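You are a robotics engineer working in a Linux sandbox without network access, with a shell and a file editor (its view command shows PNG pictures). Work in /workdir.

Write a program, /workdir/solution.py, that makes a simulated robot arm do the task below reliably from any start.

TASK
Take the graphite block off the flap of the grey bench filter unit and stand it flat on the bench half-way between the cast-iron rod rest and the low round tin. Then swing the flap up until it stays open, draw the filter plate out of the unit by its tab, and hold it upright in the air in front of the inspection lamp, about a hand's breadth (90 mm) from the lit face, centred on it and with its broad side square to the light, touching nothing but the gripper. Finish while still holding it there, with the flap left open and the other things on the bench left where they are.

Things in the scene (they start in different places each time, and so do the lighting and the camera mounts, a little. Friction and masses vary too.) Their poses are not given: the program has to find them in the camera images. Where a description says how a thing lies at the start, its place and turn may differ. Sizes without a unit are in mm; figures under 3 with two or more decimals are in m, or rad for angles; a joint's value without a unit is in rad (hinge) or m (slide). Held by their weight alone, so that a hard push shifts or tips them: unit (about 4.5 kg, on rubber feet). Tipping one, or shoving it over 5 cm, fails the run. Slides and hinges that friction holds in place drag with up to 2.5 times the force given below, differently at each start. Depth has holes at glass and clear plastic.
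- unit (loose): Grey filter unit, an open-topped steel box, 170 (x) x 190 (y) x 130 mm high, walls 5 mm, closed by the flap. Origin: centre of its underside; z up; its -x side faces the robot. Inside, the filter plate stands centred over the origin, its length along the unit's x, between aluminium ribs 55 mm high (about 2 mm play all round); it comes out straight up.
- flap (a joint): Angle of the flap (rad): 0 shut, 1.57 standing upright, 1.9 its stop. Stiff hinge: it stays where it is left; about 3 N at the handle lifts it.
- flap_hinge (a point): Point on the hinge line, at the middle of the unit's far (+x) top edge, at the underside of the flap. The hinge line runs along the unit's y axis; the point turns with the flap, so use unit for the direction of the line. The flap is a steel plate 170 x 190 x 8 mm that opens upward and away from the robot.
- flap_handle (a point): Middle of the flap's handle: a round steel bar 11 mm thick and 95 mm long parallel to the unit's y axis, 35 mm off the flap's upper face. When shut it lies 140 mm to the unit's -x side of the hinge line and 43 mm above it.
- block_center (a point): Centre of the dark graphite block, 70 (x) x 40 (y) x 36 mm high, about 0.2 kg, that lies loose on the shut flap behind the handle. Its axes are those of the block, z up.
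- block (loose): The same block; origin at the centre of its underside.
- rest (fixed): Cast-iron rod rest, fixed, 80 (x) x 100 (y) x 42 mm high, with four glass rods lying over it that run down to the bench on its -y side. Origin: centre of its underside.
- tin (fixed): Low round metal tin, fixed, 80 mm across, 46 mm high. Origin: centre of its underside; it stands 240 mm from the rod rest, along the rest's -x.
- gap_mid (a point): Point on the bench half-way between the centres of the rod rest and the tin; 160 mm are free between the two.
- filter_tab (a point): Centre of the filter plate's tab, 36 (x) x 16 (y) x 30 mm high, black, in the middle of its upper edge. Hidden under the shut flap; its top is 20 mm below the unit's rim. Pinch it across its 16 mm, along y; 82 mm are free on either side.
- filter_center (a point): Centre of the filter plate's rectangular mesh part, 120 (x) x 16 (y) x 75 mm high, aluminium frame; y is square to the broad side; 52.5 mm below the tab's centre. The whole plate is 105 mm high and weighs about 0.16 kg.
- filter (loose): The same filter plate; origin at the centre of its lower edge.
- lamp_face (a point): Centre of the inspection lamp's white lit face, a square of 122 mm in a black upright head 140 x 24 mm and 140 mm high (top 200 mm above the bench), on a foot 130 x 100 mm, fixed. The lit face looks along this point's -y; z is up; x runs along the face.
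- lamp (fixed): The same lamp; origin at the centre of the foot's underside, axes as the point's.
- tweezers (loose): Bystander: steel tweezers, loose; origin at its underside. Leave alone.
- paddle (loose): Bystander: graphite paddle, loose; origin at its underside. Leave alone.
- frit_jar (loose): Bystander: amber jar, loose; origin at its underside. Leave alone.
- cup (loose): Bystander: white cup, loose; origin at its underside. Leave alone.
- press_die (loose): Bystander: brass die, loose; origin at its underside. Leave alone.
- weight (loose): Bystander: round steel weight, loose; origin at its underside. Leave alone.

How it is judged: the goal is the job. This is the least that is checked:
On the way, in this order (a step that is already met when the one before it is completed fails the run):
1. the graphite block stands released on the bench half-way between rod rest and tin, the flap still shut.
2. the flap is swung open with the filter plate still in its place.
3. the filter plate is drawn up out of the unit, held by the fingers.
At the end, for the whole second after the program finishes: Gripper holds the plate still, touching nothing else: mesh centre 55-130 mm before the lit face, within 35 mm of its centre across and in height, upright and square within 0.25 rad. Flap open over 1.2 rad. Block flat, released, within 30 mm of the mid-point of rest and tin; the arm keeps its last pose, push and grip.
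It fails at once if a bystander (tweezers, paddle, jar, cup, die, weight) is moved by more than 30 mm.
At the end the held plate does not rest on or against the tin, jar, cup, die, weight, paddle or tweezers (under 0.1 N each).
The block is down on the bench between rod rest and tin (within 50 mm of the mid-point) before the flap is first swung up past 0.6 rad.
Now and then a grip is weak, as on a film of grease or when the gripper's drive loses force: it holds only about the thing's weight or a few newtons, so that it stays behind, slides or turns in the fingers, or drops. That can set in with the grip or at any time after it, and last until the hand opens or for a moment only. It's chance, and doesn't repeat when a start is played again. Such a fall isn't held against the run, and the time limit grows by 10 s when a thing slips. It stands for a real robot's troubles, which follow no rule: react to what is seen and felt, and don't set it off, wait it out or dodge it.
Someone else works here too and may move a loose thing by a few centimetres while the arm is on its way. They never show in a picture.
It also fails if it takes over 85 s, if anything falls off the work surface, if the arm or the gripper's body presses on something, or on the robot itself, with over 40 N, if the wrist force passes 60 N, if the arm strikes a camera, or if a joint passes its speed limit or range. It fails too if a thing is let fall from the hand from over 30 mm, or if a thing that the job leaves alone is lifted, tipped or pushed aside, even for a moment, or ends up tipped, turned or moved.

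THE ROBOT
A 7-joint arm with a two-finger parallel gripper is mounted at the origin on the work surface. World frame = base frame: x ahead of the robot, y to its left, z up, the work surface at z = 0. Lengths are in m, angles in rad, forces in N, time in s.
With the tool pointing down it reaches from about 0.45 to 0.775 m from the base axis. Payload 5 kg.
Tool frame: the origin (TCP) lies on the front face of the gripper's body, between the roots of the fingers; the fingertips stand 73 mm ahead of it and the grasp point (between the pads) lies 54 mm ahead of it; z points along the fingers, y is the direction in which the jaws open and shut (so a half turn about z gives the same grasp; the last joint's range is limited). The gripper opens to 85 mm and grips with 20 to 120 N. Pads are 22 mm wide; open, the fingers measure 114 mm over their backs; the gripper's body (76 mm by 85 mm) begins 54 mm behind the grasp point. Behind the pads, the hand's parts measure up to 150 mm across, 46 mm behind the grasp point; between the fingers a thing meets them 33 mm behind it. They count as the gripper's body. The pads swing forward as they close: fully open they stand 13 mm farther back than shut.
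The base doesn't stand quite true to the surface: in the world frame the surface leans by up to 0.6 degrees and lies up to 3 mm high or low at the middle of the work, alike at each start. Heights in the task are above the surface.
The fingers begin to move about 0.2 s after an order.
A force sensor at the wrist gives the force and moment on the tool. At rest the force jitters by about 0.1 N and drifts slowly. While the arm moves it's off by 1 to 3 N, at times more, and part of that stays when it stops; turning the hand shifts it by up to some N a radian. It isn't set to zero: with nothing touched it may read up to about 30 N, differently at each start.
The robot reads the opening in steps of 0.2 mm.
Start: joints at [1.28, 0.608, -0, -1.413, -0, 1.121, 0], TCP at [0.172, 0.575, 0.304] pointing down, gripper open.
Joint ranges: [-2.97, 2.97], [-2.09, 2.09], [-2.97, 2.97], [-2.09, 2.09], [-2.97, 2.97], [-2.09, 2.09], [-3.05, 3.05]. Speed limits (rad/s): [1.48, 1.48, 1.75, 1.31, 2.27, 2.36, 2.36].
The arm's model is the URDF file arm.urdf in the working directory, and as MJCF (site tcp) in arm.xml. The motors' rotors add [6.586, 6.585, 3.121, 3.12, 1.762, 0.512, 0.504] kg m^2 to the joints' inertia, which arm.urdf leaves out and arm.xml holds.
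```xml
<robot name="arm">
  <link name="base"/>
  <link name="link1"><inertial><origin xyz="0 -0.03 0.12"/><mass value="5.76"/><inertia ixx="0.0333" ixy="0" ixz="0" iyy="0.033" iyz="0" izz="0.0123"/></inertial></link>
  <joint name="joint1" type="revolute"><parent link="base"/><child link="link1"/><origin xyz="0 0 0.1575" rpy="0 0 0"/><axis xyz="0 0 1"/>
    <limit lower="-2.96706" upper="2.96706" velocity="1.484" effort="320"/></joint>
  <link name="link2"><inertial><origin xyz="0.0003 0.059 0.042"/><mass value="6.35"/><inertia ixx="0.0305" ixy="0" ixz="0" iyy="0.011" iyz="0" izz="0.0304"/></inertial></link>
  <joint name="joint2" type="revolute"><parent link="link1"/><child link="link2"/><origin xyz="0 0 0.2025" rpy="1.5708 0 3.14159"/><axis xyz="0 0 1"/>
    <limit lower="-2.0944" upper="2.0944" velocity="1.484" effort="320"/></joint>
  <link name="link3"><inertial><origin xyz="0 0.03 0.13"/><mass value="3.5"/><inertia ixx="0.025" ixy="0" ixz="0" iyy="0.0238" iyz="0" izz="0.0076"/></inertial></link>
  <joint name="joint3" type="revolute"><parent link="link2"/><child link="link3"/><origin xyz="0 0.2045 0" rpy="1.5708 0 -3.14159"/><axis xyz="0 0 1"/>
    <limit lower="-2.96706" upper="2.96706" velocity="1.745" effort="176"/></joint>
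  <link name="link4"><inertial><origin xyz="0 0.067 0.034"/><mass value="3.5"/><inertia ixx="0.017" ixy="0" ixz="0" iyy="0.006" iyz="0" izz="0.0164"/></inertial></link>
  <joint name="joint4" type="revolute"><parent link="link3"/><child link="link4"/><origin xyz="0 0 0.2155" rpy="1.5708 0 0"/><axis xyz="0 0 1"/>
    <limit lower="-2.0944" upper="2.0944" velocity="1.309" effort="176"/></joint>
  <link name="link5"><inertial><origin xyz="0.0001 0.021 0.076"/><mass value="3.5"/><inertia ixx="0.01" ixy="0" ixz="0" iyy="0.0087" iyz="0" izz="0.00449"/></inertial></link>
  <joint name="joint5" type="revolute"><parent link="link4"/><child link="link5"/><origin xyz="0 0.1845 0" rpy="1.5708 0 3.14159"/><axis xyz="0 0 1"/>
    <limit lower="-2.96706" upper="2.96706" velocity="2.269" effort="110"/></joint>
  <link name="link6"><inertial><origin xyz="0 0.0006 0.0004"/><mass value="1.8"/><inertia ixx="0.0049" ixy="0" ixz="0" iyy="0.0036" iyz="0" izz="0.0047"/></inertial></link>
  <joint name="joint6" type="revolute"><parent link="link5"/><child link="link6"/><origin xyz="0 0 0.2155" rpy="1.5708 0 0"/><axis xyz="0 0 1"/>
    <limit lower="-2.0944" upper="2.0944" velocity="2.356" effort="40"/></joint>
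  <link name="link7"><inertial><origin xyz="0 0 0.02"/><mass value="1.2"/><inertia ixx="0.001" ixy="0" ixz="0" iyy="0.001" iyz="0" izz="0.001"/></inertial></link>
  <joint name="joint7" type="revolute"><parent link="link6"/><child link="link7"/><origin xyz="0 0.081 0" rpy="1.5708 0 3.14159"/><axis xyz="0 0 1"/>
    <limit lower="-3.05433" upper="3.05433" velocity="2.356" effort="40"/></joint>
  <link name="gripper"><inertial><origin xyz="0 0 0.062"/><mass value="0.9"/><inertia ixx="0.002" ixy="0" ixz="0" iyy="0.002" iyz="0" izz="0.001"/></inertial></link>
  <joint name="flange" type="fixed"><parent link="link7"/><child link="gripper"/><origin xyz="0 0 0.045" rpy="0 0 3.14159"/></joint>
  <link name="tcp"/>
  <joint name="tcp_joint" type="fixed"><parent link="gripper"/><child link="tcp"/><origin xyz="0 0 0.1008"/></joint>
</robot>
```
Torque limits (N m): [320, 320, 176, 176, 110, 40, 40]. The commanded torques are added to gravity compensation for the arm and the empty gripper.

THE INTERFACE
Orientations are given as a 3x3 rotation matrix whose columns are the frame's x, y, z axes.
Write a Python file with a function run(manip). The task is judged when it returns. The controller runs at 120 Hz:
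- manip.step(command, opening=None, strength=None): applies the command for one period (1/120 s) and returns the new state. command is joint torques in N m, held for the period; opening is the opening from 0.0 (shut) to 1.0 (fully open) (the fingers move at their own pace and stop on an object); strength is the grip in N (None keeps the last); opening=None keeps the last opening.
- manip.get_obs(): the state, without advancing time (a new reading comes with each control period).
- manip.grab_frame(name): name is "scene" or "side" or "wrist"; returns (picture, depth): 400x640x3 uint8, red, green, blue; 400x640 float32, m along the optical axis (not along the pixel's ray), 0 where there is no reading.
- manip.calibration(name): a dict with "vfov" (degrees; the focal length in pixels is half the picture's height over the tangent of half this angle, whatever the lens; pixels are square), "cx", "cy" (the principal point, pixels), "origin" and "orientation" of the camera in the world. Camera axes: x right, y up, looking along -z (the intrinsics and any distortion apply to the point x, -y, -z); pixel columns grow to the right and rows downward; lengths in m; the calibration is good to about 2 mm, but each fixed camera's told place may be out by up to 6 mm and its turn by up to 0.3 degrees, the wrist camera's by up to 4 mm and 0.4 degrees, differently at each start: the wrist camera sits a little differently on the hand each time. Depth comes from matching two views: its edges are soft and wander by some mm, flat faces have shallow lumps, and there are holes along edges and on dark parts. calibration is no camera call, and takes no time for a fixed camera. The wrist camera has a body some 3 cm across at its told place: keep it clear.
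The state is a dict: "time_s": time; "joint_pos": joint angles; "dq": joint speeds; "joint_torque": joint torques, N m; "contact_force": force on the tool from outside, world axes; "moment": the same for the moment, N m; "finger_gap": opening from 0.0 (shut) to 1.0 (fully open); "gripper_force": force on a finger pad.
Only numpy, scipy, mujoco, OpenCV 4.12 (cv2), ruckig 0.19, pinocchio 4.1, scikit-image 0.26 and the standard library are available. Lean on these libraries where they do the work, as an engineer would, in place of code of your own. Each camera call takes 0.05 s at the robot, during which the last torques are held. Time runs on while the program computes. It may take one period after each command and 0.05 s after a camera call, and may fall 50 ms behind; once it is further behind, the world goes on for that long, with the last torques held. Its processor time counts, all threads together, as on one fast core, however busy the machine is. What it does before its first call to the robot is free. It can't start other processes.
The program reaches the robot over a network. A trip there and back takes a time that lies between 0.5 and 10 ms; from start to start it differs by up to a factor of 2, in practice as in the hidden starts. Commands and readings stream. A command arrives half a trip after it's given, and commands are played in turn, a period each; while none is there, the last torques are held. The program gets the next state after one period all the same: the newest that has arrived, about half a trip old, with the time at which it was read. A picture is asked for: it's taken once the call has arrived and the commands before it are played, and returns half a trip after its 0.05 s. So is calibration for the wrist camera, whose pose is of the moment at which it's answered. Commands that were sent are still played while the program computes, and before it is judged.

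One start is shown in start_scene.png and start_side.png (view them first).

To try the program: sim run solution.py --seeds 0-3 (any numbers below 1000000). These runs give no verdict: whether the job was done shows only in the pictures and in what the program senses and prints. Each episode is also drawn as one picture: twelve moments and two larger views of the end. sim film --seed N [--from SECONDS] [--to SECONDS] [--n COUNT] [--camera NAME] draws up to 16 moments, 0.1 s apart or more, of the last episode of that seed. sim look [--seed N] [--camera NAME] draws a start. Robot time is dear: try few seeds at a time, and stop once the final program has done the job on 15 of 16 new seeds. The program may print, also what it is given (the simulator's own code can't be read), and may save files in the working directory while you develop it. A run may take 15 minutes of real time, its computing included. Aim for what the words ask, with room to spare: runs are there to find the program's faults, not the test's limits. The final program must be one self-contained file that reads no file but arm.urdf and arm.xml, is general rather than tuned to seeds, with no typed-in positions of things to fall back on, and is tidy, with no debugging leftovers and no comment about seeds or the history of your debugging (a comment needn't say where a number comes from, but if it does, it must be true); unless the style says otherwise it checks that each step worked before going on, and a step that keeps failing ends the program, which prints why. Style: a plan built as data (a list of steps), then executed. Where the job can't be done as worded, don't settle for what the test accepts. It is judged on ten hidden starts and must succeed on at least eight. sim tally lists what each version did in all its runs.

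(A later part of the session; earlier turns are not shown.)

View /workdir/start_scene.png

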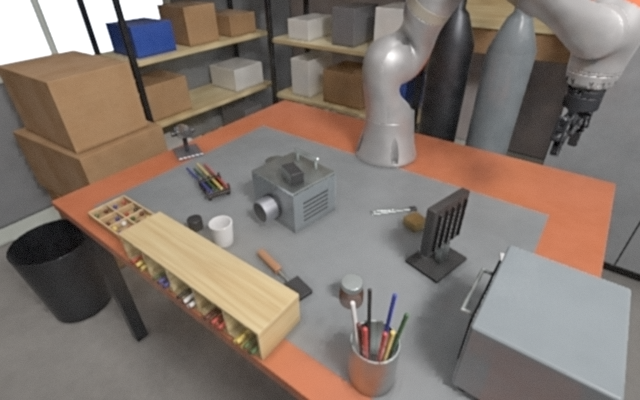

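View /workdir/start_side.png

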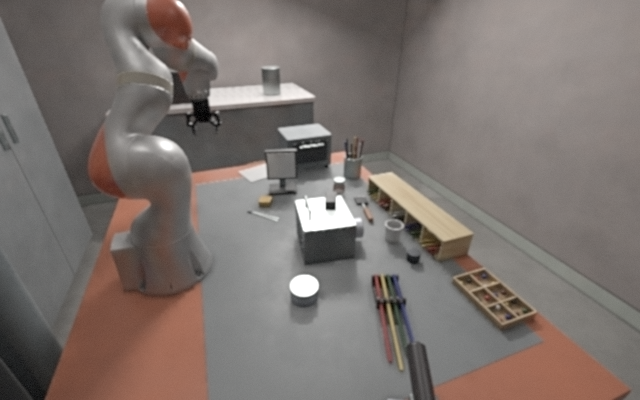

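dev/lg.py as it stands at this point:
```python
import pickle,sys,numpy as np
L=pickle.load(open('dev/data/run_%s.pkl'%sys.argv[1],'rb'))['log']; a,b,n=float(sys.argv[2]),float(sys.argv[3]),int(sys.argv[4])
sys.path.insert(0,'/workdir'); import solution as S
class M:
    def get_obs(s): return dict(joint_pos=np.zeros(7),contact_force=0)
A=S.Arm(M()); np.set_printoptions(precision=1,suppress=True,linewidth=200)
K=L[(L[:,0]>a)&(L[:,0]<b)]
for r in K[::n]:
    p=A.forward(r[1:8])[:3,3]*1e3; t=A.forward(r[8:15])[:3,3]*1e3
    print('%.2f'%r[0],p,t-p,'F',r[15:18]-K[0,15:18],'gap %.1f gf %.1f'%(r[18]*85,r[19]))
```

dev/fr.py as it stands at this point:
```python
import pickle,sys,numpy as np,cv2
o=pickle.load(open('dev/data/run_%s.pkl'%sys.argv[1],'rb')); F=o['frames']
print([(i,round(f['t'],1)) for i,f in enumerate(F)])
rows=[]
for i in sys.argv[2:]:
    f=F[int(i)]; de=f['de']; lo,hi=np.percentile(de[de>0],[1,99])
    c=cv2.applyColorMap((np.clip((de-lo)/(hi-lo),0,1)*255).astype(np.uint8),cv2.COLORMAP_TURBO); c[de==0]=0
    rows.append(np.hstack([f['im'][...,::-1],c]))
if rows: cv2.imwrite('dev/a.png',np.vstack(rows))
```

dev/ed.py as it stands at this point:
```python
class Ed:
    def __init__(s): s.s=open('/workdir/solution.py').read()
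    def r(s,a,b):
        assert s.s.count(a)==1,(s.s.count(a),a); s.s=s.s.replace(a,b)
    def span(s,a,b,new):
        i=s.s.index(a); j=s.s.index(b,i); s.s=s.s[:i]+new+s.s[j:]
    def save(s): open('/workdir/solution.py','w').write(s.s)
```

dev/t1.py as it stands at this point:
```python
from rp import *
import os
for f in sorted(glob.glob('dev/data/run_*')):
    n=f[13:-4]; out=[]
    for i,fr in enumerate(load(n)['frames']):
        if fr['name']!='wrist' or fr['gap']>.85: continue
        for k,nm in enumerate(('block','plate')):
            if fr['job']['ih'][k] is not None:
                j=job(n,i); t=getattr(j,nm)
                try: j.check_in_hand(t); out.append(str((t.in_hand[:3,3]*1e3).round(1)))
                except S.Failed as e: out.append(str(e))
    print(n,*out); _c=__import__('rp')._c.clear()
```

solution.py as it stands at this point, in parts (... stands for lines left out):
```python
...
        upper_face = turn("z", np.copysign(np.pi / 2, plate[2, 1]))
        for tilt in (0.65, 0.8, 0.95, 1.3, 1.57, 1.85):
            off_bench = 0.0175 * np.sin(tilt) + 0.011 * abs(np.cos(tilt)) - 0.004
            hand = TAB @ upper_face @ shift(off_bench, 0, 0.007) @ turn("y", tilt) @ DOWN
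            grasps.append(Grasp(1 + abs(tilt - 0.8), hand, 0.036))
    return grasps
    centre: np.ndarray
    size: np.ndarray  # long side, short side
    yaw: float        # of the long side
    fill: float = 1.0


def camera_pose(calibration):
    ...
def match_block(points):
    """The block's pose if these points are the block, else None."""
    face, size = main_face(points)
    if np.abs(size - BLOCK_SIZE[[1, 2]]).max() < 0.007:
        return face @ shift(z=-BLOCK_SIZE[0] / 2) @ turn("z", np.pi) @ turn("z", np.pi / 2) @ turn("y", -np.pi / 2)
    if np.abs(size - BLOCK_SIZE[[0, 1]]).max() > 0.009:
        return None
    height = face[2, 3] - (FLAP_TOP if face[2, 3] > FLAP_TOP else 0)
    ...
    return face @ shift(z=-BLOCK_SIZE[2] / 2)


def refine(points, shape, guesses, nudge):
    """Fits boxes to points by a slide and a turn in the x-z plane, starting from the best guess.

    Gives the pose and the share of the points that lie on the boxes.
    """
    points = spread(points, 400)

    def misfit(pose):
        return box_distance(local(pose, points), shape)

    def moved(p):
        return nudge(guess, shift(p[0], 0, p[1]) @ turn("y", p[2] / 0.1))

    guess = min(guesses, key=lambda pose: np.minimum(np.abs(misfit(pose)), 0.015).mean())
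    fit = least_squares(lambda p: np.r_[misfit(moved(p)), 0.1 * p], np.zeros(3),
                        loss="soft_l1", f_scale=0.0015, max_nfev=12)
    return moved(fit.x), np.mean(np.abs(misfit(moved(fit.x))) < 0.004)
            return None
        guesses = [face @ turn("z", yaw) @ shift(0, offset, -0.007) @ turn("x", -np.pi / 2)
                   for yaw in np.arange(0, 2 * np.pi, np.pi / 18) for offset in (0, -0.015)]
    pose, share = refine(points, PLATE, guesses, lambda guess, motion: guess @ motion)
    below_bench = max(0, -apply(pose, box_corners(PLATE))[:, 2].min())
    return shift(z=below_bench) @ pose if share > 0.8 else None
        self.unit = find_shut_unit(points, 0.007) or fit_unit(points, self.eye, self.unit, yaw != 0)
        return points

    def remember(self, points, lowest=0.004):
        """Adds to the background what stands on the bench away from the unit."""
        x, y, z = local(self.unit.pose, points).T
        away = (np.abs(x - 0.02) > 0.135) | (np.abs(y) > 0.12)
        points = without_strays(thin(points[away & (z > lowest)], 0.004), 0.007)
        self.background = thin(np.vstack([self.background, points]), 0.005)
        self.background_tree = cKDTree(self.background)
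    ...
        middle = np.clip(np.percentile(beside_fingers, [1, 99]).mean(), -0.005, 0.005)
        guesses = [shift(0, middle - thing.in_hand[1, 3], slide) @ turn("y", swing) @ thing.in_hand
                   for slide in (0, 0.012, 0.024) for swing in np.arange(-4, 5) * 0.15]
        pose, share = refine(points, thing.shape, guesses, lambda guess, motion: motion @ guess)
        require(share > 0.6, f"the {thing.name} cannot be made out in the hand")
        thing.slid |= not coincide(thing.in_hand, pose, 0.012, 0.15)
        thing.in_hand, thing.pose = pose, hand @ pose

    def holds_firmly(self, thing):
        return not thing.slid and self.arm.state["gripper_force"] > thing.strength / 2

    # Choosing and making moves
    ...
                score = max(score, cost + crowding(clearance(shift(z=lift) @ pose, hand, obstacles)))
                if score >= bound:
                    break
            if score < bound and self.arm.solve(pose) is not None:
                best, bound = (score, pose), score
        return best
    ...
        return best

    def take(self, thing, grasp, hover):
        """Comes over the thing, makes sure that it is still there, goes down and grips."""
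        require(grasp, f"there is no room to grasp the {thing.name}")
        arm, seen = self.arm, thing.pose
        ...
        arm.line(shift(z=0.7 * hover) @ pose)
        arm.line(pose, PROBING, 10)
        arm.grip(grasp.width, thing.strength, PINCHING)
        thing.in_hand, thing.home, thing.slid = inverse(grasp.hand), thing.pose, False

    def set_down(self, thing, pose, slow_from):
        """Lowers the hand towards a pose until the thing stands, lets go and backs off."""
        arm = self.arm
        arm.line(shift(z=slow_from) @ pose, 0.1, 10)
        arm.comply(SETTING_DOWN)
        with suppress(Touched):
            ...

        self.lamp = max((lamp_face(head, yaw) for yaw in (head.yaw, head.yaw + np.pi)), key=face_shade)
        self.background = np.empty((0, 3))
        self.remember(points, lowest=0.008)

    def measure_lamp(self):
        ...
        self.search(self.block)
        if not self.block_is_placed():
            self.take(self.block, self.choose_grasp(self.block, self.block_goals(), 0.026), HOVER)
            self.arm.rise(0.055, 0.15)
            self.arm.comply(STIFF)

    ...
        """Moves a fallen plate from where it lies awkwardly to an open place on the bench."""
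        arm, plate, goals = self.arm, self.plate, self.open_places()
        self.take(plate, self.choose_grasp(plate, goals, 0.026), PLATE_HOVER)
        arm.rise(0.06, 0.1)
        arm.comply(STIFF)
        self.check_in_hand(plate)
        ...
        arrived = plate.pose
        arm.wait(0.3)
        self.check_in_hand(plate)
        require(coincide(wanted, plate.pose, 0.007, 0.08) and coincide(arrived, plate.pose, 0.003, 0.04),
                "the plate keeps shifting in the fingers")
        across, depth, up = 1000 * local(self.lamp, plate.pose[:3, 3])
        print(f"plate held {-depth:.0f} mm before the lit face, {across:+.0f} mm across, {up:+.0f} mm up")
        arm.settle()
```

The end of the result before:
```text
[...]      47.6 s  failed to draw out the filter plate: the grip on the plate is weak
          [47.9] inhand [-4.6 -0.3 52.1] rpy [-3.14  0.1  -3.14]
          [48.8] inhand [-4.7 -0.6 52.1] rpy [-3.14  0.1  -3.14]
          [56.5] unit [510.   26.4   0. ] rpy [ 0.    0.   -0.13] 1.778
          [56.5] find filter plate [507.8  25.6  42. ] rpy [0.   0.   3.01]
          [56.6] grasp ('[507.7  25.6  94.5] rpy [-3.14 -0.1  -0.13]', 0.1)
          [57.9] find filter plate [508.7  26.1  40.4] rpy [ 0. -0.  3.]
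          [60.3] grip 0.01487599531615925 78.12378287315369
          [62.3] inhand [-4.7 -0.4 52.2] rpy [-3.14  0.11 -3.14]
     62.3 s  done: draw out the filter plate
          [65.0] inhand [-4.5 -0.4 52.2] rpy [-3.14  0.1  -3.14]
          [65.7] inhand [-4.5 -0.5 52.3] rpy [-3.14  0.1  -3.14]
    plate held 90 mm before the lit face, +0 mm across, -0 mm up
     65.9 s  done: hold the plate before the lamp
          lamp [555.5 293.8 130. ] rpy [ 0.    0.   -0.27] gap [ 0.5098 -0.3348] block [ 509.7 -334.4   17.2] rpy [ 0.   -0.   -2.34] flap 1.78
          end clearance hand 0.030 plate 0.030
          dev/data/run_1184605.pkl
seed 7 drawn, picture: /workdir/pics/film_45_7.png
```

```bash
cd /workdir; python dev/lg.py 1192102 62.4 64.5 10; python dev/lg.py 1184605 45.3 47.7 20; python dev/fr.py 1208957 -3
```

View /workdir/pics/film_44_3.png

```text
62.41 [509.5 177.7  25.6] [ 0.1 -0.  -0.1] F [0. 0. 0.] gap 46.4 gf 0.0
62.49 [509.5 177.8  25.7] [ 0.1 -0.2 -0.2] F [-3.7 -3.5 18.8] gap 34.2 gf 37.4
62.58 [509.8 177.9  26.3] [-0.2 -0.2 -0.8] F [ 0.1 -0.4 -0.5] gap 32.1 gf 79.3
62.66 [509.7 177.8  26.2] [-0.1 -0.2 -0.7] F [0.5 0.2 1.6] gap 32.1 gf 79.5
62.74 [509.7 177.8  26.3] [ 0. -0.  0.] F [ 0.7  0.  -1. ] gap 32.1 gf 79.3
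62.83 [509.8 177.7  28.9] [-0.   0.1  0.1] F [ 0.   0.2 -2.6] gap 32.0 gf 79.4
62.91 [509.8 177.6  36. ] [-0.1  0.3 -0.1] F [-0.6 -0.7 -1. ] gap 32.0 gf 79.4
62.99 [509.7 177.6  44.4] [ 0.   0.3 -0.1] F [-0.2 -0.  -1. ] gap 32.0 gf 79.4
63.08 [509.6 177.7  52.5] [0.1 0.3 0.1] F [-0.3  0.1 -1.1] gap 32.0 gf 79.4
63.16 [509.7 177.8  60.7] [0.  0.4 0.3] F [-0.3 -0.2 -1.4] gap 32.0 gf 79.4
63.24 [509.6 177.9  68.8] [0.1 0.3 0.5] F [-0.3 -0.  -1.4] gap 32.0 gf 79.4
63.33 [509.7 178.   76.9] [0.  0.3 0.7] F [-0.1 -0.  -1.4] gap 32.0 gf 79.4
63.41 [509.6 178.1  85.1] [0.  0.3 0.8] F [ 0.4  0.  -1.6] gap 32.0 gf 79.4
63.49 [509.5 178.2  93.3] [0.1 0.3 1. ] F [-0.7 -0.2 -1.4] gap 32.0 gf 79.4
63.58 [509.5 178.3 101.6] [0.2 0.3 1. ] F [-0.4  0.  -0.7] gap 32.0 gf 79.4
63.66 [509.3 178.4 109.8] [0.3 0.2 1.2] F [-0.1 -0.8 -1.4] gap 32.0 gf 79.4
63.74 [509.2 178.6 118. ] [0.4 0.1 1.3] F [ 0.1 -0.1 -1.6] gap 32.0 gf 79.4
63.83 [509.1 178.7 126.2] [0.6 0.1 1.4] F [-0.3 -0.5 -1.3] gap 32.0 gf 79.4
63.91 [509.  178.8 134.5] [0.7 0.1 1.4] F [-0.  -0.1 -0.7] gap 32.0 gf 79.4
63.99 [508.8 179.1 142.8] [ 0.8 -0.1  1.5] F [ 0.6 -0.6 -1.6] gap 32.0 gf 79.4
64.08 [508.7 179.2 151.1] [ 0.9 -0.1  1.5] F [ 1.1 -0.4 -0.9] gap 32.0 gf 79.4
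64.16 [508.6 179.4 159.4] [ 1.  -0.2  1.6] F [-0.1 -0.  -0.2] gap 32.0 gf 79.4
64.24 [508.5 179.5 167.6] [ 1.1 -0.2  1.6] F [-0.2 -1.  -0.5] gap 32.0 gf 79.4
64.33 [508.3 179.6 174.2] [ 1.3 -0.2  1.7] F [ 0.1 -0.3  1.2] gap 32.0 gf 79.4
64.41 [508.1 179.7 176.1] [ 1.5 -0.3  2. ] F [-5.3  1.8  2.4] gap 30.7 gf 3.6
64.49 [508.  179.8 176. ] [ 0.  -0.1 -0. ] F [ 0.1 -0.4 -0.2] gap 17.4 gf 0.0
45.31 [509.8  27.2  94.3] [ 0.1 -0.  -0. ] F [0. 0. 0.] gap 22.6 gf 0.0
45.48 [509.7  27.1  94.5] [ 0.2 -0.  -0.3] F [-0.5 -0.2 -1.7] gap 14.9 gf 77.9
45.64 [509.6  27.1  95.7] [0.1 0.  0.1] F [ 0.4 -0.6 -3.2] gap 15.4 gf 49.6
45.81 [509.8  27.3 110.7] [-0.  -0.  -0.4] F [ 0.3 -0.1 -1.1] gap 15.4 gf 38.5
45.98 [509.9  27.5 127. ] [-0.1  0.  -0.2] F [-0.2  0.3 -1. ] gap 15.4 gf 38.5
46.14 [510.   27.7 143.5] [-0.2 -0.1  0. ] F [ 0.4  0.7 -0.9] gap 15.4 gf 38.5
46.31 [510.2  28.  160.2] [-0.3 -0.1  0. ] F [ 0.6 -0.1 -1.3] gap 15.4 gf 38.5
46.48 [510.2  28.3 176.8] [-0.4 -0.3  0. ] F [ 0.4  0.  -1.4] gap 15.4 gf 38.5
46.64 [510.3  28.5 193.5] [-0.4 -0.3  0. ] F [ 0.5  0.5 -1.6] gap 15.4 gf 38.5
46.81 [510.3  28.7 210.2] [-0.4 -0.4 -0. ] F [ 0.   0.3 -1. ] gap 15.4 gf 38.5
46.98 [510.3  28.9 226.9] [-0.3 -0.3  0. ] F [-0.4 -0.7 -1.8] gap 15.4 gf 38.5
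47.14 [510.3  29.  242.1] [-0.3 -0.3  0. ] F [-0.2  0.3  1. ] gap 15.4 gf 38.5
47.31 [510.1  29.  243.6] [0.  0.  0.1] F [-0.1 -0.1 -0.9] gap 15.4 gf 38.5
47.48 [510.   29.  243.3] [ 0.2 -0.   0.4] F [ 0.  -0.1 -1.2] gap 15.4 gf 38.5
[(0, 0.5), (1, 0.8), (2, 1.2), (3, 2.9), (4, 5.5), (5, 7.3), (6, 8.5), (7, 13.3), (8, 17.0), (9, 18.9), (10, 20.1), (11, 27.0), (12, 32.0), (13, 33.9), (14, 35.3), (15, 39.7), (16, 43.2), (17, 46.0), (18, 49.5), (19, 50.5), (20, 56.2), (21, 58.7), (22, 63.1), (23, 65.3), (24, 66.1), (25, 66.7), (26, 67.1), (27, 67.1)]
```

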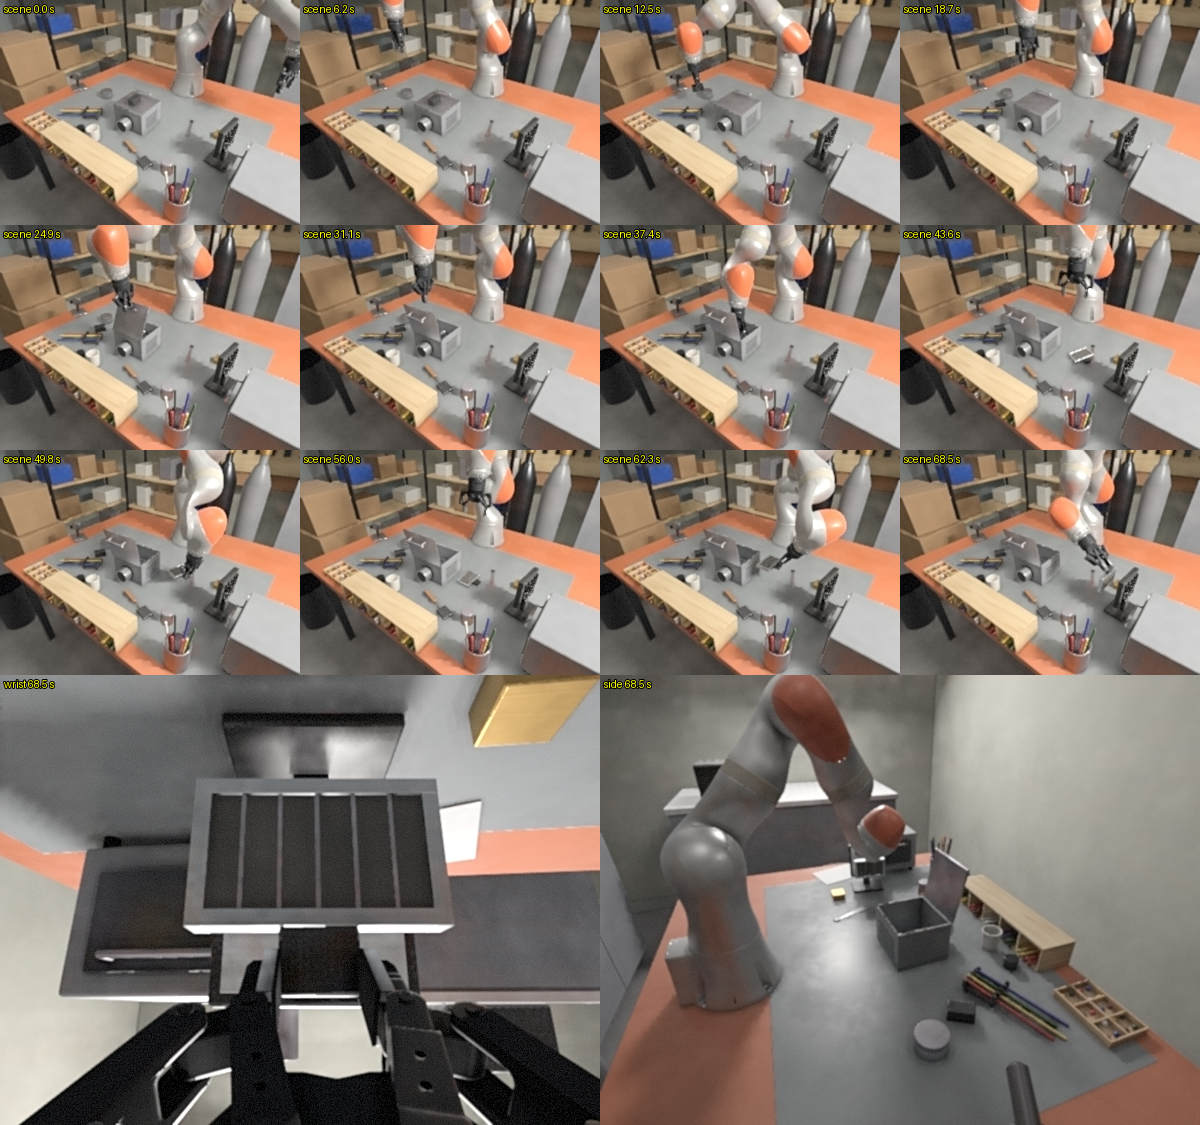

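```bash
cd /workdir/dev; python - <<'EOF'
from ed import Ed
e=Ed()
e.r('def refine(points, shape, guesses, nudge):','def refine(points, eye, shape, guesses, nudge):')
e.r('''    guess = min(guesses, key=lambda pose: np.minimum(np.abs(misfit(pose)), 0.015).mean())
''','''    def badness(pose):
        hidden = np.maximum(-box_distance(local(pose, in_front), shape), 0)
        return np.mean(np.minimum(np.abs(misfit(pose)), 0.015) + hidden)

    guess = min(guesses, key=badness)
''')
e.r('''    points = spread(points, 400)
''','''    points = spread(points, 400)
    in_front = points + 0.006 * (eye - points) / np.linalg.norm(eye - points, axis=1, keepdims=True)
''')
e.r('refine(points, PLATE, guesses, lambda guess, motion: guess @ motion)','refine(points, points.mean(0) + (0, 0, 1), PLATE, guesses, lambda guess, motion: guess @ motion)')
e.r('refine(points, thing.shape, guesses, lambda guess, motion: motion @ guess)','refine(points, self.camera[:3, 3], thing.shape, guesses, lambda guess, motion: motion @ guess)')
e.r('shift(off_bench, 0, 0.007)','shift(off_bench, 0, 0.004)')
e.r('if score < bound and self.arm.solve(pose) is not None:','if score < bound and all(self.arm.solve(shift(z=z) @ pose) is not None for z in (0, 0.15)):')
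e.r('thing.strength / 2','0.7 * thing.strength')
e.r('''inverse(grasp.hand), thing.pose, False
''','''inverse(grasp.hand), thing.pose, False
        arm.rise(0.015, 0.1, 18)
        if not self.holds_firmly(thing):
            self.set_down(thing, pose, 0.008)
            raise Failed(f"the grip on the {thing.name} was weak")
''')
e.r('"""Comes over the thing, makes sure that it is still there, goes down and grips."""','"""Comes over the thing, makes sure that it is still there, grips it and lifts it off."""')
e.r('self.arm.rise(0.055, 0.15)','self.arm.rise(0.04, 0.15)')
e.r('arm.rise(0.06, 0.1)','arm.rise(0.045, 0.1)')
e.r('''        require(coincide(wanted, plate.pose, 0.007, 0.08) and coincide(arrived, plate.pose, 0.003, 0.04),
                "the plate keeps shifting in the fingers")
''','''        if not (coincide(wanted, plate.pose, 0.007, 0.08) and coincide(arrived, plate.pose, 0.003, 0.04)):
            plate.slid = True
            raise Failed("the plate keeps shifting in the fingers")
''')
e.r('''    if np.abs(size - BLOCK_SIZE[[1, 2]]).max() < 0.007:
        return face @ shift(z=-BLOCK_SIZE[0] / 2) @ turn("z", np.pi) @ turn("z", np.pi / 2) @ turn("y", -np.pi / 2)
    if np.abs(size - BLOCK_SIZE[[0, 1]]).max() > 0.009:''','''    if np.abs(size - BLOCK_SIZE[[1, 2]]).max() < 0.007 and face[2, 3] > 0.06:
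        return face @ shift(z=-BLOCK_SIZE[0] / 2) @ turn("z", np.pi / 2) @ turn("y", -np.pi / 2)
    if np.abs(size - BLOCK_SIZE[[0, 1]]).max() > 0.009 or face[2, 3] < 0.028:''')
e.r('def remember(self, points, lowest=0.004):','def remember(self, points, lowest=0.004, highest=0.1):')
e.r('away & (z > lowest)]','away & (z > lowest) & (z < highest)]')
e.r('self.remember(points, lowest=0.008)','self.remember(points, 0.008, np.inf)')
e.r('    fill: float = 1.0\n','')
e.save()
EOF
cd ..; OMP_NUM_THREADS=1 python dev/t1.py; sed -n '/^# -* the job/,$p' solution.py
```

```text
1184605 [-1.1 -0.5  8.8] [-4.7 -0.5 52.1] [-4.6 -0.3 52.1] [-4.7 -0.6 52.1] [-4.7 -0.4 52.2] [-4.5 -0.4 52.2] [-4.5 -0.5 52.3]
1185156 [-1.1  1.5 11.1] [-5.   1.5 55.4] [-4.9  1.6 55.3] [-5.   1.7 55.3] [-5.1  1.2 55.4] [-5.1  1.  55.4] [-5.1  0.9 55.4]
1190459 [-1.1  2.1  6.2] [-4.6  1.5 50.3] [-4.7  1.4 50.3]
1192102 [-1.5  1.7  6. ] [-4.2  1.6 49.8] [59.3  1.3 15.7] [59.1  1.2 15.7]
1193151 [-0.5 -2.2  5. ] [-7.1 -1.9 47.8] [-7.  -1.8 47.9]
1193574 [-0.6 -2.   9.2] [-5.  -1.6 53.4] [-5.1 -1.9 53.4] [-5.1 -1.9 53.4]
1196754 [-1.4  1.8 11.1] [-6.   1.6 56.7] [-6.   1.8 56.7]
1196954 [ 3.1  0.2 10. ] [-5.2  0.4 53. ] [-5.3  0.3 53.1] [-5.2  0.4 53.1]
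1197932 [-1.   1.8  5.8] [-5.   1.9 49.4] [50.3  1.4 33.8] [49.7  1.2 33.7] [50.7  1.5 34. ] [52.2  2.4 38.6] [52.6  2.8 38.8] [26.5 -1.4 57.4] [29.  -0.9 56.2] [29.5 -1.  56.5]
1206527 [-0.9  0.3 11.1] [-5.8  0.4 54.4] [-6.   0.4 54.3]
1208957 [-0.7  0.8  5.3] [-4.4  0.4 49. ] [53.2  1.1 32.2] [53.7  1.1 32.4] [37.7  0.2 49.6] [51.   0.6 34.7] [44.7  0.8 49.5] [44.9  0.7 49.6]
1209178 [-0.9  1.5  5. ] [-4.8  1.5 48.7] [-4.7  1.6 49. ]
1209730 [-1.1  1.2  7.6] [-6.2  1.1 50. ] [-6.3  1.1 50. ]
1214598 [ 0.4  2.5 12.7] [-5.4  2.8 54.4] [-5.3  2.7 54.6] [-5.4  2.8 54.5]
1223661 [-0.6 -0.8  6.7] [-7.1 -0.6 50. ] [-7.2 -0.7 49.9]
# ---------------------------------------------------------------------------------- the job

LOOK_HEIGHT = 0.36
HOVER, PLATE_HOVER = 0.06, 0.08
STEEP = -0.55  # the hand's axis points down at least this much
PROBING = 0.05  # m/s, where the fingers might land on something
ROOMY, TIGHT = 0.020, 0.004
FLAP_LIFTED, FLAP_OPEN = 1.15, 1.80
ACROSS = turn("z", np.pi / 2) @ DOWN


class Job:
    def __init__(self, manip):
        self.manip = manip
        self.arm = Arm(manip)
        self.block = Thing("block", BLOCK, match_block, block_grasps, 60)
        self.plate = Thing("filter plate", PLATE, match_plate, plate_grasps, 80)
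        self.camera = None      # the wrist camera in the hand's frame
        self.background = None  # all that was seen of the things that stay where they are
        self.background_tree = None
        self.unit = self.lamp = self.tin = self.gap = None

    # Seeing

    @property
    def eye(self):
        return (self.arm.pose @ self.camera)[:3, 3]

    def capture(self, name):
        """Points and their brightness from one camera, without the hand."""
        calibration = self.manip.calibration(name) if name != "wrist" else self.wrist_calibration
        points, shade = depth_points(calibration, *self.manip.grab_frame(name))
        if name == "wrist":
            points = apply(self.camera, points)
            keep = points[:, 2] > 0.025
            keep[~keep] = box_distance(points[~keep], self.hand(self.arm.opening)) > 0.004
            points, shade = apply(self.arm.forward(self.arm.q), points[keep]), shade[keep]
        else:
            points = apply(self.arm.level @ camera_pose(calibration), points)
        keep = within_work_area(points)
        return points[keep], shade[keep]

    def look(self, name="wrist"):
        """Like capture, from rest, with heights taken from the bench as this picture shows it."""
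        self.arm.settle()
        points, shade = self.capture(name)
        plane = bench_plane(points)
        points[:, 2] -= points[:, :2] @ plane[:2] + plane[2]
        return points, shade

    def look_at(self, place, yaw=None):
        """Takes the wrist camera above a place on the bench and looks."""
        outward = bearing(place)
        yaws = [outward, outward + 1.5, outward - 1.5] if yaw is None else [yaw]
        poses = [shift(*place[:2], LOOK_HEIGHT) @ turn("z", a) @ shift(-0.04) @ DOWN for a in yaws]
        self.travel(next((pose for pose in poses if self.arm.solve(pose) is not None), poses[0]))
        return self.look()

    def look_at_unit(self, yaw):
        """Measures the unit and its flap, with the hand at a yaw to the unit."""
        self.arm.fingers(FULL_OPENING)
        points, _ = self.look_at(self.unit.pose[:2, 3], bearing(self.unit.pose[:2, 0]) + yaw)
        self.unit = find_shut_unit(points, 0.007) or fit_unit(points, self.eye, self.unit, yaw != 0)
        return points

    def remember(self, points, lowest=0.004, highest=0.1):
        """Adds to the background what stands on the bench away from the unit."""
        x, y, z = local(self.unit.pose, points).T
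        away = (np.abs(x - 0.02) > 0.135) | (np.abs(y) > 0.12)
        points = without_strays(thin(points[away & (z > lowest) & (z < highest)], 0.004), 0.007)
        self.background = thin(np.vstack([self.background, points]), 0.005)
        self.background_tree = cKDTree(self.background)

    def loose(self, points):
        """The points that belong neither to bench and background nor to unit and lamp."""
        points = thin(points[points[:, 2] > 0.008], 0.0015)
        self.arm.attend()
        points = points[~self.unit.explains(points, 0.007)]
        points = points[box_distance(local(self.lamp, points), LAMP_HEAD) > 0.015]
        self.arm.attend()
        return points[np.isinf(self.background_tree.query(points, distance_upper_bound=0.005)[0])]

    def find(self, thing, points):
        for cluster in clusters(self.loose(points)):
            self.arm.attend()
            pose = thing.match(cluster)
            if pose is not None:
                thing.pose = pose
                return True
        return False

    def search(self, thing, here_first=False):
        """Looks for the thing where it was last, then around there."""
        if here_first and self.find(thing, self.look()[0]):
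            return
        self.arm.fingers(FULL_OPENING)
        last = (self.unit.pose if thing.pose is None else thing.pose)[:2, 3]
        if np.linalg.norm(last - self.unit.pose[:2, 3]) < 0.13 and self.find(thing, self.look_at_unit(0)):
            return
        for place in (last, last + (0.11, 0), last - (0.11, 0), self.unit.pose[:2, 3]):
            if self.find(thing, self.look_at(place)[0]):
                return
        raise Failed(f"the {thing.name} is nowhere to be seen")

    def check_in_hand(self, thing):
        """Measures how the thing sits between the pads, where it may have slid or turned."""
        self.arm.settle()
        hand = self.arm.forward(self.arm.q)
        points = self.capture("wrist")[0]
        points = points[box_distance(local(hand @ thing.in_hand, points), thing.shape) < 0.05]
        points = local(hand, self.loose(points))
        span = np.abs(apply(thing.in_hand, box_corners(thing.shape))[:, 1]).max()
        points = points[np.abs(points[:, 1]) < span + 0.005]
        beside_fingers = points[np.abs(points[:, 0]) > 0.018, 1]
        require(len(beside_fingers) > 40, f"the {thing.name} does not show in the hand")
        middle = np.clip(np.percentile(beside_fingers, [1, 99]).mean(), -0.005, 0.005)
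        guesses = [shift(0, middle - thing.in_hand[1, 3], slide) @ turn("y", swing) @ thing.in_hand
                   for slide in (0, 0.012, 0.024) for swing in np.arange(-4, 5) * 0.15]
        pose, share = refine(points, self.camera[:3, 3], thing.shape, guesses, lambda guess, motion: motion @ guess)
        require(share > 0.6, f"the {thing.name} cannot be made out in the hand")
        thing.slid |= not coincide(thing.in_hand, pose, 0.012, 0.15)
        thing.in_hand, thing.pose = pose, hand @ pose

    def holds_firmly(self, thing):
        return not thing.slid and self.arm.state["gripper_force"] > 0.7 * thing.strength

    # Choosing and making moves

    def hand(self, opening):
        return hand_shape(opening, self.camera[:3, 3])

    def held(self):
        if self.arm.gripped:
            return next((thing for thing in (self.block, self.plate) if thing.in_hand is not None), None)
        return None

    def obstacles(self, near=None):
        points = np.vstack([self.background, self.unit.surface(), apply(self.lamp, box_surface(LAMP_HEAD))])
        if self.unit.angle > 0.5:
            points = np.vstack([points, apply(self.block.pose, box_surface(BLOCK))])
        if near is not None:
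            points = points[np.linalg.norm(points[:, :2] - near[:2], axis=1) < 0.3]
        return thin(points, 0.007)

    def room(self, pose, hand, obstacles):
        """Clearance of the hand at a pose, and of what it holds."""
        self.arm.attend()
        thing = self.held()
        room = clearance(pose, hand, obstacles)
        return min(room, clearance(pose @ thing.in_hand, thing.shape, obstacles)) if thing else room

    def travel(self, goal, speed=0.5):
        """Goes to a pose directly if the way is clear, else over the lowest clear height."""
        arm, start, end = self.arm, self.arm.pose, self.arm.solve(goal)
        require(end is not None, "the place is out of reach")
        hand, obstacles = self.hand(arm.opening), self.obstacles()
        needed = min(0.025, self.room(start, hand, obstacles), self.room(goal, hand, obstacles)) - 0.002
        for height in np.arange(min(start[2, 3], goal[2, 3]), 0.5, 0.04):
            lifts = [height - pose[2, 3] if height > pose[2, 3] + 0.005 else 0 for pose in (start, goal)]
            up = arm.joints_along(straight(start, shift(z=lifts[0]) @ start), arm.target)
            down = arm.joints_along(straight(goal, shift(z=lifts[1]) @ goal), end)
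            if up is None or down is None:
                continue
            across = np.linspace(up[-1], down[-1], 14)
            if all(self.room(arm.forward(q), hand, obstacles) >= needed for q in across):
                if lifts[0]:
                    arm.rise(lifts[0])
                arm.follow(np.array([arm.target, down[-1]]), speed, 25)
                if lifts[1]:
                    arm.line(goal, 0.15)
                return
        raise Failed("there is no clear way")

    def choose(self, options, opening, obstacles, bound=np.inf):
        """The (score, hand pose) that best trades cost for room, also on the way down to it."""
        best, hand = None, self.hand(opening)
        corners = box_corners(hand)
        for cost, pose in sorted(options, key=lambda option: option[0]):
            if cost >= bound:
                break
            if pose[2, 2] > STEEP or apply(pose, corners)[:, 2].min() < 0.002:
                continue
            score = cost
            for lift in (0, 0.03, 0.06, 0.11, 0.17):
                self.arm.attend()
                score = max(score, cost + crowding(clearance(shift(z=lift) @ pose, hand, obstacles)))
                if score >= bound:
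                    break
            if score < bound and all(self.arm.solve(shift(z=z) @ pose) is not None for z in (0, 0.15)):
                best, bound = (score, pose), score
        return best

    def choose_goal(self, goals, start, in_hand, opening, obstacles, bound=np.inf):
        """Like choose, for the hand pose that takes a held thing from the start to one of its goals."""
        to_hand, options = inverse(in_hand), []
        for cost, goal in goals:
            pose = goal @ to_hand
            options.append((cost + 0.03 * abs(wrist_yaw(pose) - wrist_yaw(start)), pose))
        return self.choose(options, opening, obstacles, bound)

    def choose_grasp(self, thing, goals, spare):
        """The grasp that leaves most room both here and at one of the goals, or None."""
        here, there = self.obstacles(thing.pose[:3, 3]), self.obstacles(goals[0][1][:3, 3])
        best, bound = None, np.inf
        for grasp in sorted(thing.grasps(thing.pose), key=lambda grasp: grasp.cost):
            pose = thing.pose @ grasp.hand
            cost = grasp.cost + 0.12 * abs(wrist_yaw(pose))
            pick = self.choose([(cost, pose)], min(grasp.width + 0.026, FULL_OPENING), here, bound)
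            put = pick and self.choose_goal(goals, pose, inverse(grasp.hand),
                                            min(grasp.width + spare, FULL_OPENING), there, bound - pick[0])
            if put:
                best, bound = grasp, pick[0] + put[0]
        return best

    def take(self, thing, grasp, hover):
        """Comes over the thing, makes sure that it is still there, grips it and lifts it off."""
        require(grasp, f"there is no room to grasp the {thing.name}")
        arm, seen = self.arm, thing.pose
        arm.fingers(FULL_OPENING)
        self.travel(shift(z=hover) @ seen @ grasp.hand)
        require(self.find(thing, self.look()[0]), f"the {thing.name} is no longer where it was")
        planned = seen @ grasp.hand
        grasp = min(thing.grasps(thing.pose),
                    key=lambda other: np.linalg.norm(difference(planned, thing.pose @ other.hand)[1]))
        pose = thing.pose @ grasp.hand
        require(coincide(planned, pose, 0.015, 0.15), f"the {thing.name} has moved")
        arm.fingers(grasp.width + 0.026)
        arm.line(shift(z=0.7 * hover) @ pose)
        arm.line(pose, PROBING, 10)
        arm.grip(grasp.width, thing.strength, PINCHING)
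        thing.in_hand, thing.home, thing.slid = inverse(grasp.hand), thing.pose, False
        arm.rise(0.015, 0.1, 18)
        if not self.holds_firmly(thing):
            self.set_down(thing, pose, 0.008)
            raise Failed(f"the grip on the {thing.name} was weak")

    def set_down(self, thing, pose, slow_from):
        """Lowers the hand towards a pose until the thing stands, lets go and backs off."""
        arm = self.arm
        arm.line(shift(z=slow_from) @ pose, 0.1, 10)
        arm.comply(SETTING_DOWN)
        with suppress(Touched):
            if slow_from > 0.01:
                arm.line(shift(z=0.008) @ pose, 0.03, 6)
            arm.line(shift(z=-0.01) @ pose, 0.011, 6)
        if arm.pose[2, 3] > pose[2, 3] + 0.02:
            arm.rise(0.03)
            raise Failed(f"the {thing.name} met something on its way down")
        arm.release()
        thing.pose, thing.in_hand = arm.pose @ thing.in_hand, None
        arm.rise(0.11)

    def put(self, thing, goals):
        """Carries the held thing to the best of the goals and sets it down there."""
        arm, obstacles = self.arm, self.obstacles(goals[0][1][:3, 3])

        def hand_goal():
            found = self.choose_goal(goals, arm.pose, thing.in_hand, arm.opening + 0.026, obstacles)
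            require(found, f"there is no room to set the {thing.name} down")
            return found[1]

        self.travel(shift(z=0.07) @ hand_goal())
        self.check_in_hand(thing)
        pose = hand_goal()
        self.travel(shift(z=0.07) @ pose)
        self.set_down(thing, pose, 0.008)

    def recover(self):
        """After a failure: notes where a lost thing was, frees the fingers and backs off."""
        arm = self.arm
        if not self.held():
            for thing in (self.block, self.plate):
                if thing.in_hand is not None:
                    thing.pose, thing.in_hand = arm.pose @ thing.in_hand, None
            if arm.order[0] == 0:
                arm.release()
            arm.comply(STIFF)
            if arm.pose[2, 3] < LOOK_HEIGHT - 0.02:
                arm.rise(min(0.1, LOOK_HEIGHT - arm.pose[2, 3]), 0.15, 30)
        arm.comply(STIFF)

    # The steps

    def survey(self):
        """Levels the bench and finds unit, lamp and tin roughly with the fixed cameras."""
        arm = self.arm
        arm.level = np.eye(4)
        arm.settle()
        self.wrist_calibration = self.manip.calibration("wrist")
        self.camera = inverse(arm.forward(arm.q)) @ camera_pose(self.wrist_calibration)
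        planes, views = [], []
        for name in ("scene", "side", "wrist"):
            arm.settle()
            points, shade = self.capture(name)
            planes.append(bench_plane(points))
            points[:, 2] -= points[:, :2] @ planes[-1][:2] + planes[-1][2]
            views.append(np.column_stack([points, shade])[points[:, 2] > 0.007])
        a, b, c = np.mean(planes, 0)
        arm.level = inverse(shift(z=c) @ turn("y", -a) @ turn("x", b))
        points, shade = np.vstack(views)[:, :3], np.vstack(views)[:, 3]
        self.unit = find_shut_unit(points, 0.025)
        head = find_top(points, LAMP_TOP - 0.004, LAMP_HEAD_SIZE, 0.03)
        tin = find_top(points, TIN_TOP, TIN_SIZE, 0.022)
        for name, found in (("unit", self.unit), ("lamp", head), ("tin", tin)):
            require(found, f"the {name} is not in view")
        self.tin = tin.centre

        def face_shade(face):
            return np.median(np.r_[0, shade[on_lamp_face(face, points)]])

        self.lamp = max((lamp_face(head, yaw) for yaw in (head.yaw, head.yaw + np.pi)), key=face_shade)
        self.background = np.empty((0, 3))
        self.remember(points, 0.008, np.inf)

    def measure_lamp(self):
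        """Measures the head from above and in front. The lit side is the flat one, without fins."""
        along = bearing(self.lamp[:2, 0])
        outward = along if np.cos(along - bearing(self.lamp[:2, 3])) > 0 else along + np.pi
        points, _ = self.look_at((self.lamp @ shift(y=-0.12))[:2, 3], outward)
        head = find_top(points, LAMP_TOP, LAMP_HEAD_SIZE, 0.02, cell=0.003)
        require(head, "the lamp's head is not in view")
        yaw = max((head.yaw, head.yaw + np.pi), key=lambda a: np.cos(a - along))
        face = lamp_face(head, yaw)
        x, y, _ = local(face, points[on_lamp_face(face, points)]).T
        require(len(x) > 100, "the lamp's face is not in view")
        slope, offset = np.polyfit(x, y, 1)
        if np.mean(np.abs(y - slope * x - offset) < 0.002) < 0.85:
            self.lamp = lamp_face(head, yaw + np.pi)
            raise Failed("this is not the lamp's lit side")
        self.lamp = face @ shift(y=offset) @ turn("z", np.arctan(slope))
        self.remember(points)

    def measure_gap(self):
        points, _ = self.look_at(self.tin * (1 + TIN_TO_REST / 2 / np.linalg.norm(self.tin)))
        tin = find_top(points, TIN_TOP, TIN_SIZE, 0.012)
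        self.tin = tin.centre if tin else self.tin
        self.remember(points)
        rest = find_rest(np.vstack([points, self.background]), self.tin)
        self.gap = (self.tin + rest) / 2

    def block_goals(self):
        place = shift(*self.gap, BLOCK_SIZE[2] / 2)
        return [(0.0, place @ turn("z", yaw) @ side)
                for yaw in np.arange(0, 2 * np.pi, np.pi / 12) for side in (np.eye(4), DOWN)]

    def block_is_placed(self):
        pose = self.block.pose
        return (np.linalg.norm(pose[:2, 3] - self.gap) < 0.014 and abs(pose[2, 2]) > 0.995
                and abs(pose[2, 3] - BLOCK_SIZE[2] / 2) < 0.005)

    def pick_block(self):
        if self.held():
            return
        self.search(self.block)
        if not self.block_is_placed():
            self.take(self.block, self.choose_grasp(self.block, self.block_goals(), 0.026), HOVER)
            self.arm.rise(0.04, 0.15)
            self.arm.comply(STIFF)

    def place_block(self):
        if self.held():
            self.put(self.block, self.block_goals())
            self.search(self.block, here_first=True)
        require(self.block_is_placed(), "the block does not stand flat in the middle of the gap")

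    def handle_pose(self, angle):
        """The hand on the handle, leaning away from the robot to keep clear of the rising flap."""
        place = (self.unit.flap(angle) @ HANDLE)[:3, 3]
        yaw = bearing(self.unit.pose[:2, 0])
        return shift(*place) @ turn("z", yaw) @ turn("y", 0.25) @ ACROSS @ shift(z=-0.003)

    def lift_flap(self):
        arm = self.arm
        self.look_at_unit(np.pi / 2)
        if self.unit.angle > FLAP_LIFTED - 0.15:
            return
        planned = self.handle_pose(self.unit.angle)
        arm.fingers(0.05 - 0.015 * self.unit.angle)
        self.travel(planned @ shift(z=-HOVER))
        self.unit = fit_unit(self.look()[0], self.eye, self.unit)
        pose = self.handle_pose(self.unit.angle)
        require(coincide(planned, pose, 0.012, 0.1), "the handle has moved")
        arm.line(pose @ shift(z=-0.03))
        arm.line(pose, PROBING, 10)
        arm.grip(HANDLE_WIDTH, 40, ON_HANDLE)
        angles = np.linspace(self.unit.angle, FLAP_LIFTED + 0.03, 12)
        arm.trace([shift(*difference(pose, arm.pose)[0]) @ self.handle_pose(a) for a in angles], 0.09, 25)
        arm.wait(0.15)
        arm.release(0.02)
        self.unit = self.unit._replace(angle=FLAP_LIFTED)
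        arm.line(arm.pose @ shift(z=-0.07), 0.2)

    def push_pose(self, angle):
        """The shut fingers against the flap's underside, their tips just below its free edge."""
        reach = FLAP_LENGTH if angle < np.pi / 2 else FLAP_LENGTH - 0.018
        edge = shift(-reach * np.cos(angle) - 0.012, 0, FLAP_LENGTH * np.sin(angle))
        return self.unit.pose @ HINGE @ edge @ ACROSS

    def push_flap(self):
        arm = self.arm
        self.look_at_unit(np.pi / 2)
        require(self.unit.angle > FLAP_LIFTED - 0.2, "the flap has not stayed up")
        if self.unit.angle < FLAP_OPEN - 0.12:
            angles = np.linspace(self.unit.angle, FLAP_OPEN, 8)
            start = self.unit.pose @ shift(-0.022) @ inverse(self.unit.pose) @ self.push_pose(angles[0])
            arm.fingers(0, 40)
            self.travel(shift(z=0.05) @ start)
            arm.line(start, 0.15, 10)
            arm.trace([start] + [self.push_pose(a) for a in angles], 0.07, 11)
            arm.line(self.unit.pose @ shift(-0.03, 0, 0.03) @ inverse(self.unit.pose) @ arm.pose)
            self.unit = self.unit._replace(angle=FLAP_OPEN)
            self.look_at_unit(np.pi / 2)
        require(self.unit.angle > 1.6, f"the flap stands at only {self.unit.angle:.2f} rad")

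    def plate_goals(self):
        """Poses before the lamp, costed by their offset from the one asked for and by crowding."""
        obstacles = self.obstacles(self.lamp[:3, 3])
        obstacles = obstacles[box_distance(local(self.lamp, obstacles), boxes((-90, 90, -130, -50, -40, 300))) < 0.03]
        goals = []
        for further, across, up, yaw in itertools.product(
                (0, -0.007, -0.014, -0.02, -0.026, 0.012, 0.024), (0, -0.011, 0.011, -0.022, 0.022),
                (0, 0.011, 0.022), (0, -0.12, 0.12)):
            self.arm.attend()
            pose = self.lamp @ shift(across, -STAND_OFF - further, up) @ turn("z", yaw)
            cost = (further ** 2 + across ** 2 + up ** 2) / 0.03 ** 2 + (yaw / 0.2) ** 2
            cost += crowding(clearance(pose, PLATE, obstacles))
            goals += [(cost, pose), (cost, pose @ HALF_TURN)]
        return goals

    def open_places(self):
        """Poses nearby in which the fallen plate can be grasped so as to be held before the lamp."""
        plate, goals, by_lamp = self.plate, self.plate_goals(), self.obstacles(self.lamp[:3, 3])
        lying = shift(z=0.008) @ turn("x", np.copysign(np.pi / 2, plate.pose[2, 1]))
        grasps = [grasp for grasp in plate_grasps(lying) if (lying @ grasp.hand)[2, 2] < STEEP
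                  and self.choose_goal(goals, self.arm.pose, inverse(grasp.hand), grasp.width, by_lamp, 6)]
        taken = cKDTree(self.obstacles()[:, :2])
        offsets = np.array(list(itertools.product(np.arange(-0.45, 0.46, 0.03), repeat=2)))
        places = plate.pose[:2, 3] + offsets[np.argsort(np.linalg.norm(offsets, axis=1))]
        reach = np.linalg.norm(places, axis=1)
        places = places[(taken.query(places)[0] > 0.07) & (reach > 0.42) & (reach < 0.72) & (places[:, 0] > 0.3)]
        poses = []
        for place in places[:80]:
            obstacles = self.obstacles(place)
            for yaw in np.arange(0, 2 * np.pi, np.pi / 6):
                pose = shift(*place) @ turn("z", yaw) @ lying
                options = [(0, pose @ grasp.hand) for grasp in grasps]
                if clearance(pose, PLATE, obstacles) > ROOMY and self.choose(options, 0.062, obstacles, 0.5):
                    poses.append((0.0, pose))
            if len(poses) >= 4:
                break
        require(poses, "the plate has fallen and there is no open place to pick it up from")
        return poses

    def lay_plate_out(self):
        """Moves a fallen plate from where it lies awkwardly to an open place on the bench."""
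        arm, plate, goals = self.arm, self.plate, self.open_places()
        self.take(plate, self.choose_grasp(plate, goals, 0.026), PLATE_HOVER)
        arm.rise(0.045, 0.1)
        arm.comply(STIFF)
        self.check_in_hand(plate)
        self.put(plate, goals)

    def draw_plate(self):
        arm, plate = self.arm, self.plate
        if self.held() and not self.holds_firmly(plate):
            self.check_in_hand(plate)
            self.travel(shift(z=0.145) @ plate.home @ inverse(plate.in_hand), 0.2)
            self.check_in_hand(plate)
            pose = plate.home @ inverse(plate.in_hand)
            arm.line(shift(z=0.145) @ pose)
            self.set_down(plate, pose, 0.065)
        if not self.held():
            self.search(plate)
            grasp = self.choose_grasp(plate, self.plate_goals(), 0)
            if grasp is None and plate.pose[2, 2] < 0.9:
                self.lay_plate_out()
                self.search(plate)
                grasp = self.choose_grasp(plate, self.plate_goals(), 0)
            self.take(plate, grasp, PLATE_HOVER)
        bottom = apply(arm.pose @ plate.in_hand, box_corners(PLATE))[:, 2].min()
        arm.comply(PINCHING)
        if bottom < FLAP_TOP:
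            arm.rise(FLAP_TOP + 0.015 - bottom, 0.1, 18)
        arm.comply(STIFF)
        self.check_in_hand(plate)
        require(self.holds_firmly(plate), "the grip on the plate is weak")

    def present_plate(self):
        arm, plate = self.arm, self.plate
        goals, obstacles = self.plate_goals(), self.obstacles(self.lamp[:3, 3])
        for _ in range(3):
            found = self.choose_goal(goals, arm.pose, plate.in_hand, arm.opening, obstacles)
            require(found, "there is no room for the plate before the lamp")
            wanted = found[1] @ plate.in_hand
            self.travel(found[1], 0.3)
            self.check_in_hand(plate)
            if coincide(wanted, plate.pose, 0.005, 0.06):
                break
        arrived = plate.pose
        arm.wait(0.3)
        self.check_in_hand(plate)
        if not (coincide(wanted, plate.pose, 0.007, 0.08) and coincide(arrived, plate.pose, 0.003, 0.04)):
            plate.slid = True
            raise Failed("the plate keeps shifting in the fingers")
        across, depth, up = 1000 * local(self.lamp, plate.pose[:3, 3])
        print(f"plate held {-depth:.0f} mm before the lit face, {across:+.0f} mm across, {up:+.0f} mm up")
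        arm.settle()


def wrist_yaw(pose):
    """How far the hand is turned from having its camera on the side away from the base."""
    return (bearing(pose[:2, 0]) - bearing(pose[:2, 3]) + np.pi) % (2 * np.pi) - np.pi


def crowding(room):
    """The cost of a small clearance."""
    return np.inf if room < TIGHT else (max(ROOMY - room, 0) / 0.008) ** 2


def lamp_face(head, yaw):
    return shift(*head.centre, LAMP_FACE_HEIGHT) @ turn("z", yaw) @ shift(y=-LAMP_HEAD_SIZE[1] / 2)


def on_lamp_face(face, points):
    return box_distance(local(face, points), boxes((-50, 50, -20, 10, -50, 50))) < 0


class Step(NamedTuple):
    name: str
    action: Callable
    back: int = 0  # how many steps to go back when it fails


PLAN = [
    Step("survey the bench", Job.survey),
    Step("measure the lamp's face", Job.measure_lamp),
    Step("measure the gap between rod rest and tin", Job.measure_gap),
    Step("take the block off the flap", Job.pick_block),
    Step("stand the block in the gap", Job.place_block, back=1),
    Step("lift the flap by its handle", Job.lift_flap),
    Step("push the flap past upright", Job.push_flap, back=1),
    Step("draw out the filter plate", Job.draw_plate),
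    Step("hold the plate before the lamp", Job.present_plate, back=1),
]
TRIES = 4


def run(manip):
    job, failures, index = Job(manip), Counter(), 0
    while index < len(PLAN):
        step = PLAN[index]
        try:
            step.action(job)
            print(f"{job.arm.state['time_s']:5.1f} s  done: {step.name}")
            index += 1
        except Failed as failure:
            print(f"{job.arm.state['time_s']:5.1f} s  failed to {step.name}: {failure}")
            failures[index] += 1
            if failures[index] == TRIES:
                print(f"giving up after {TRIES} failures of this step")
                job.arm.halt()
                return
            with suppress(Failed):
                job.recover()
            index -= step.back
```

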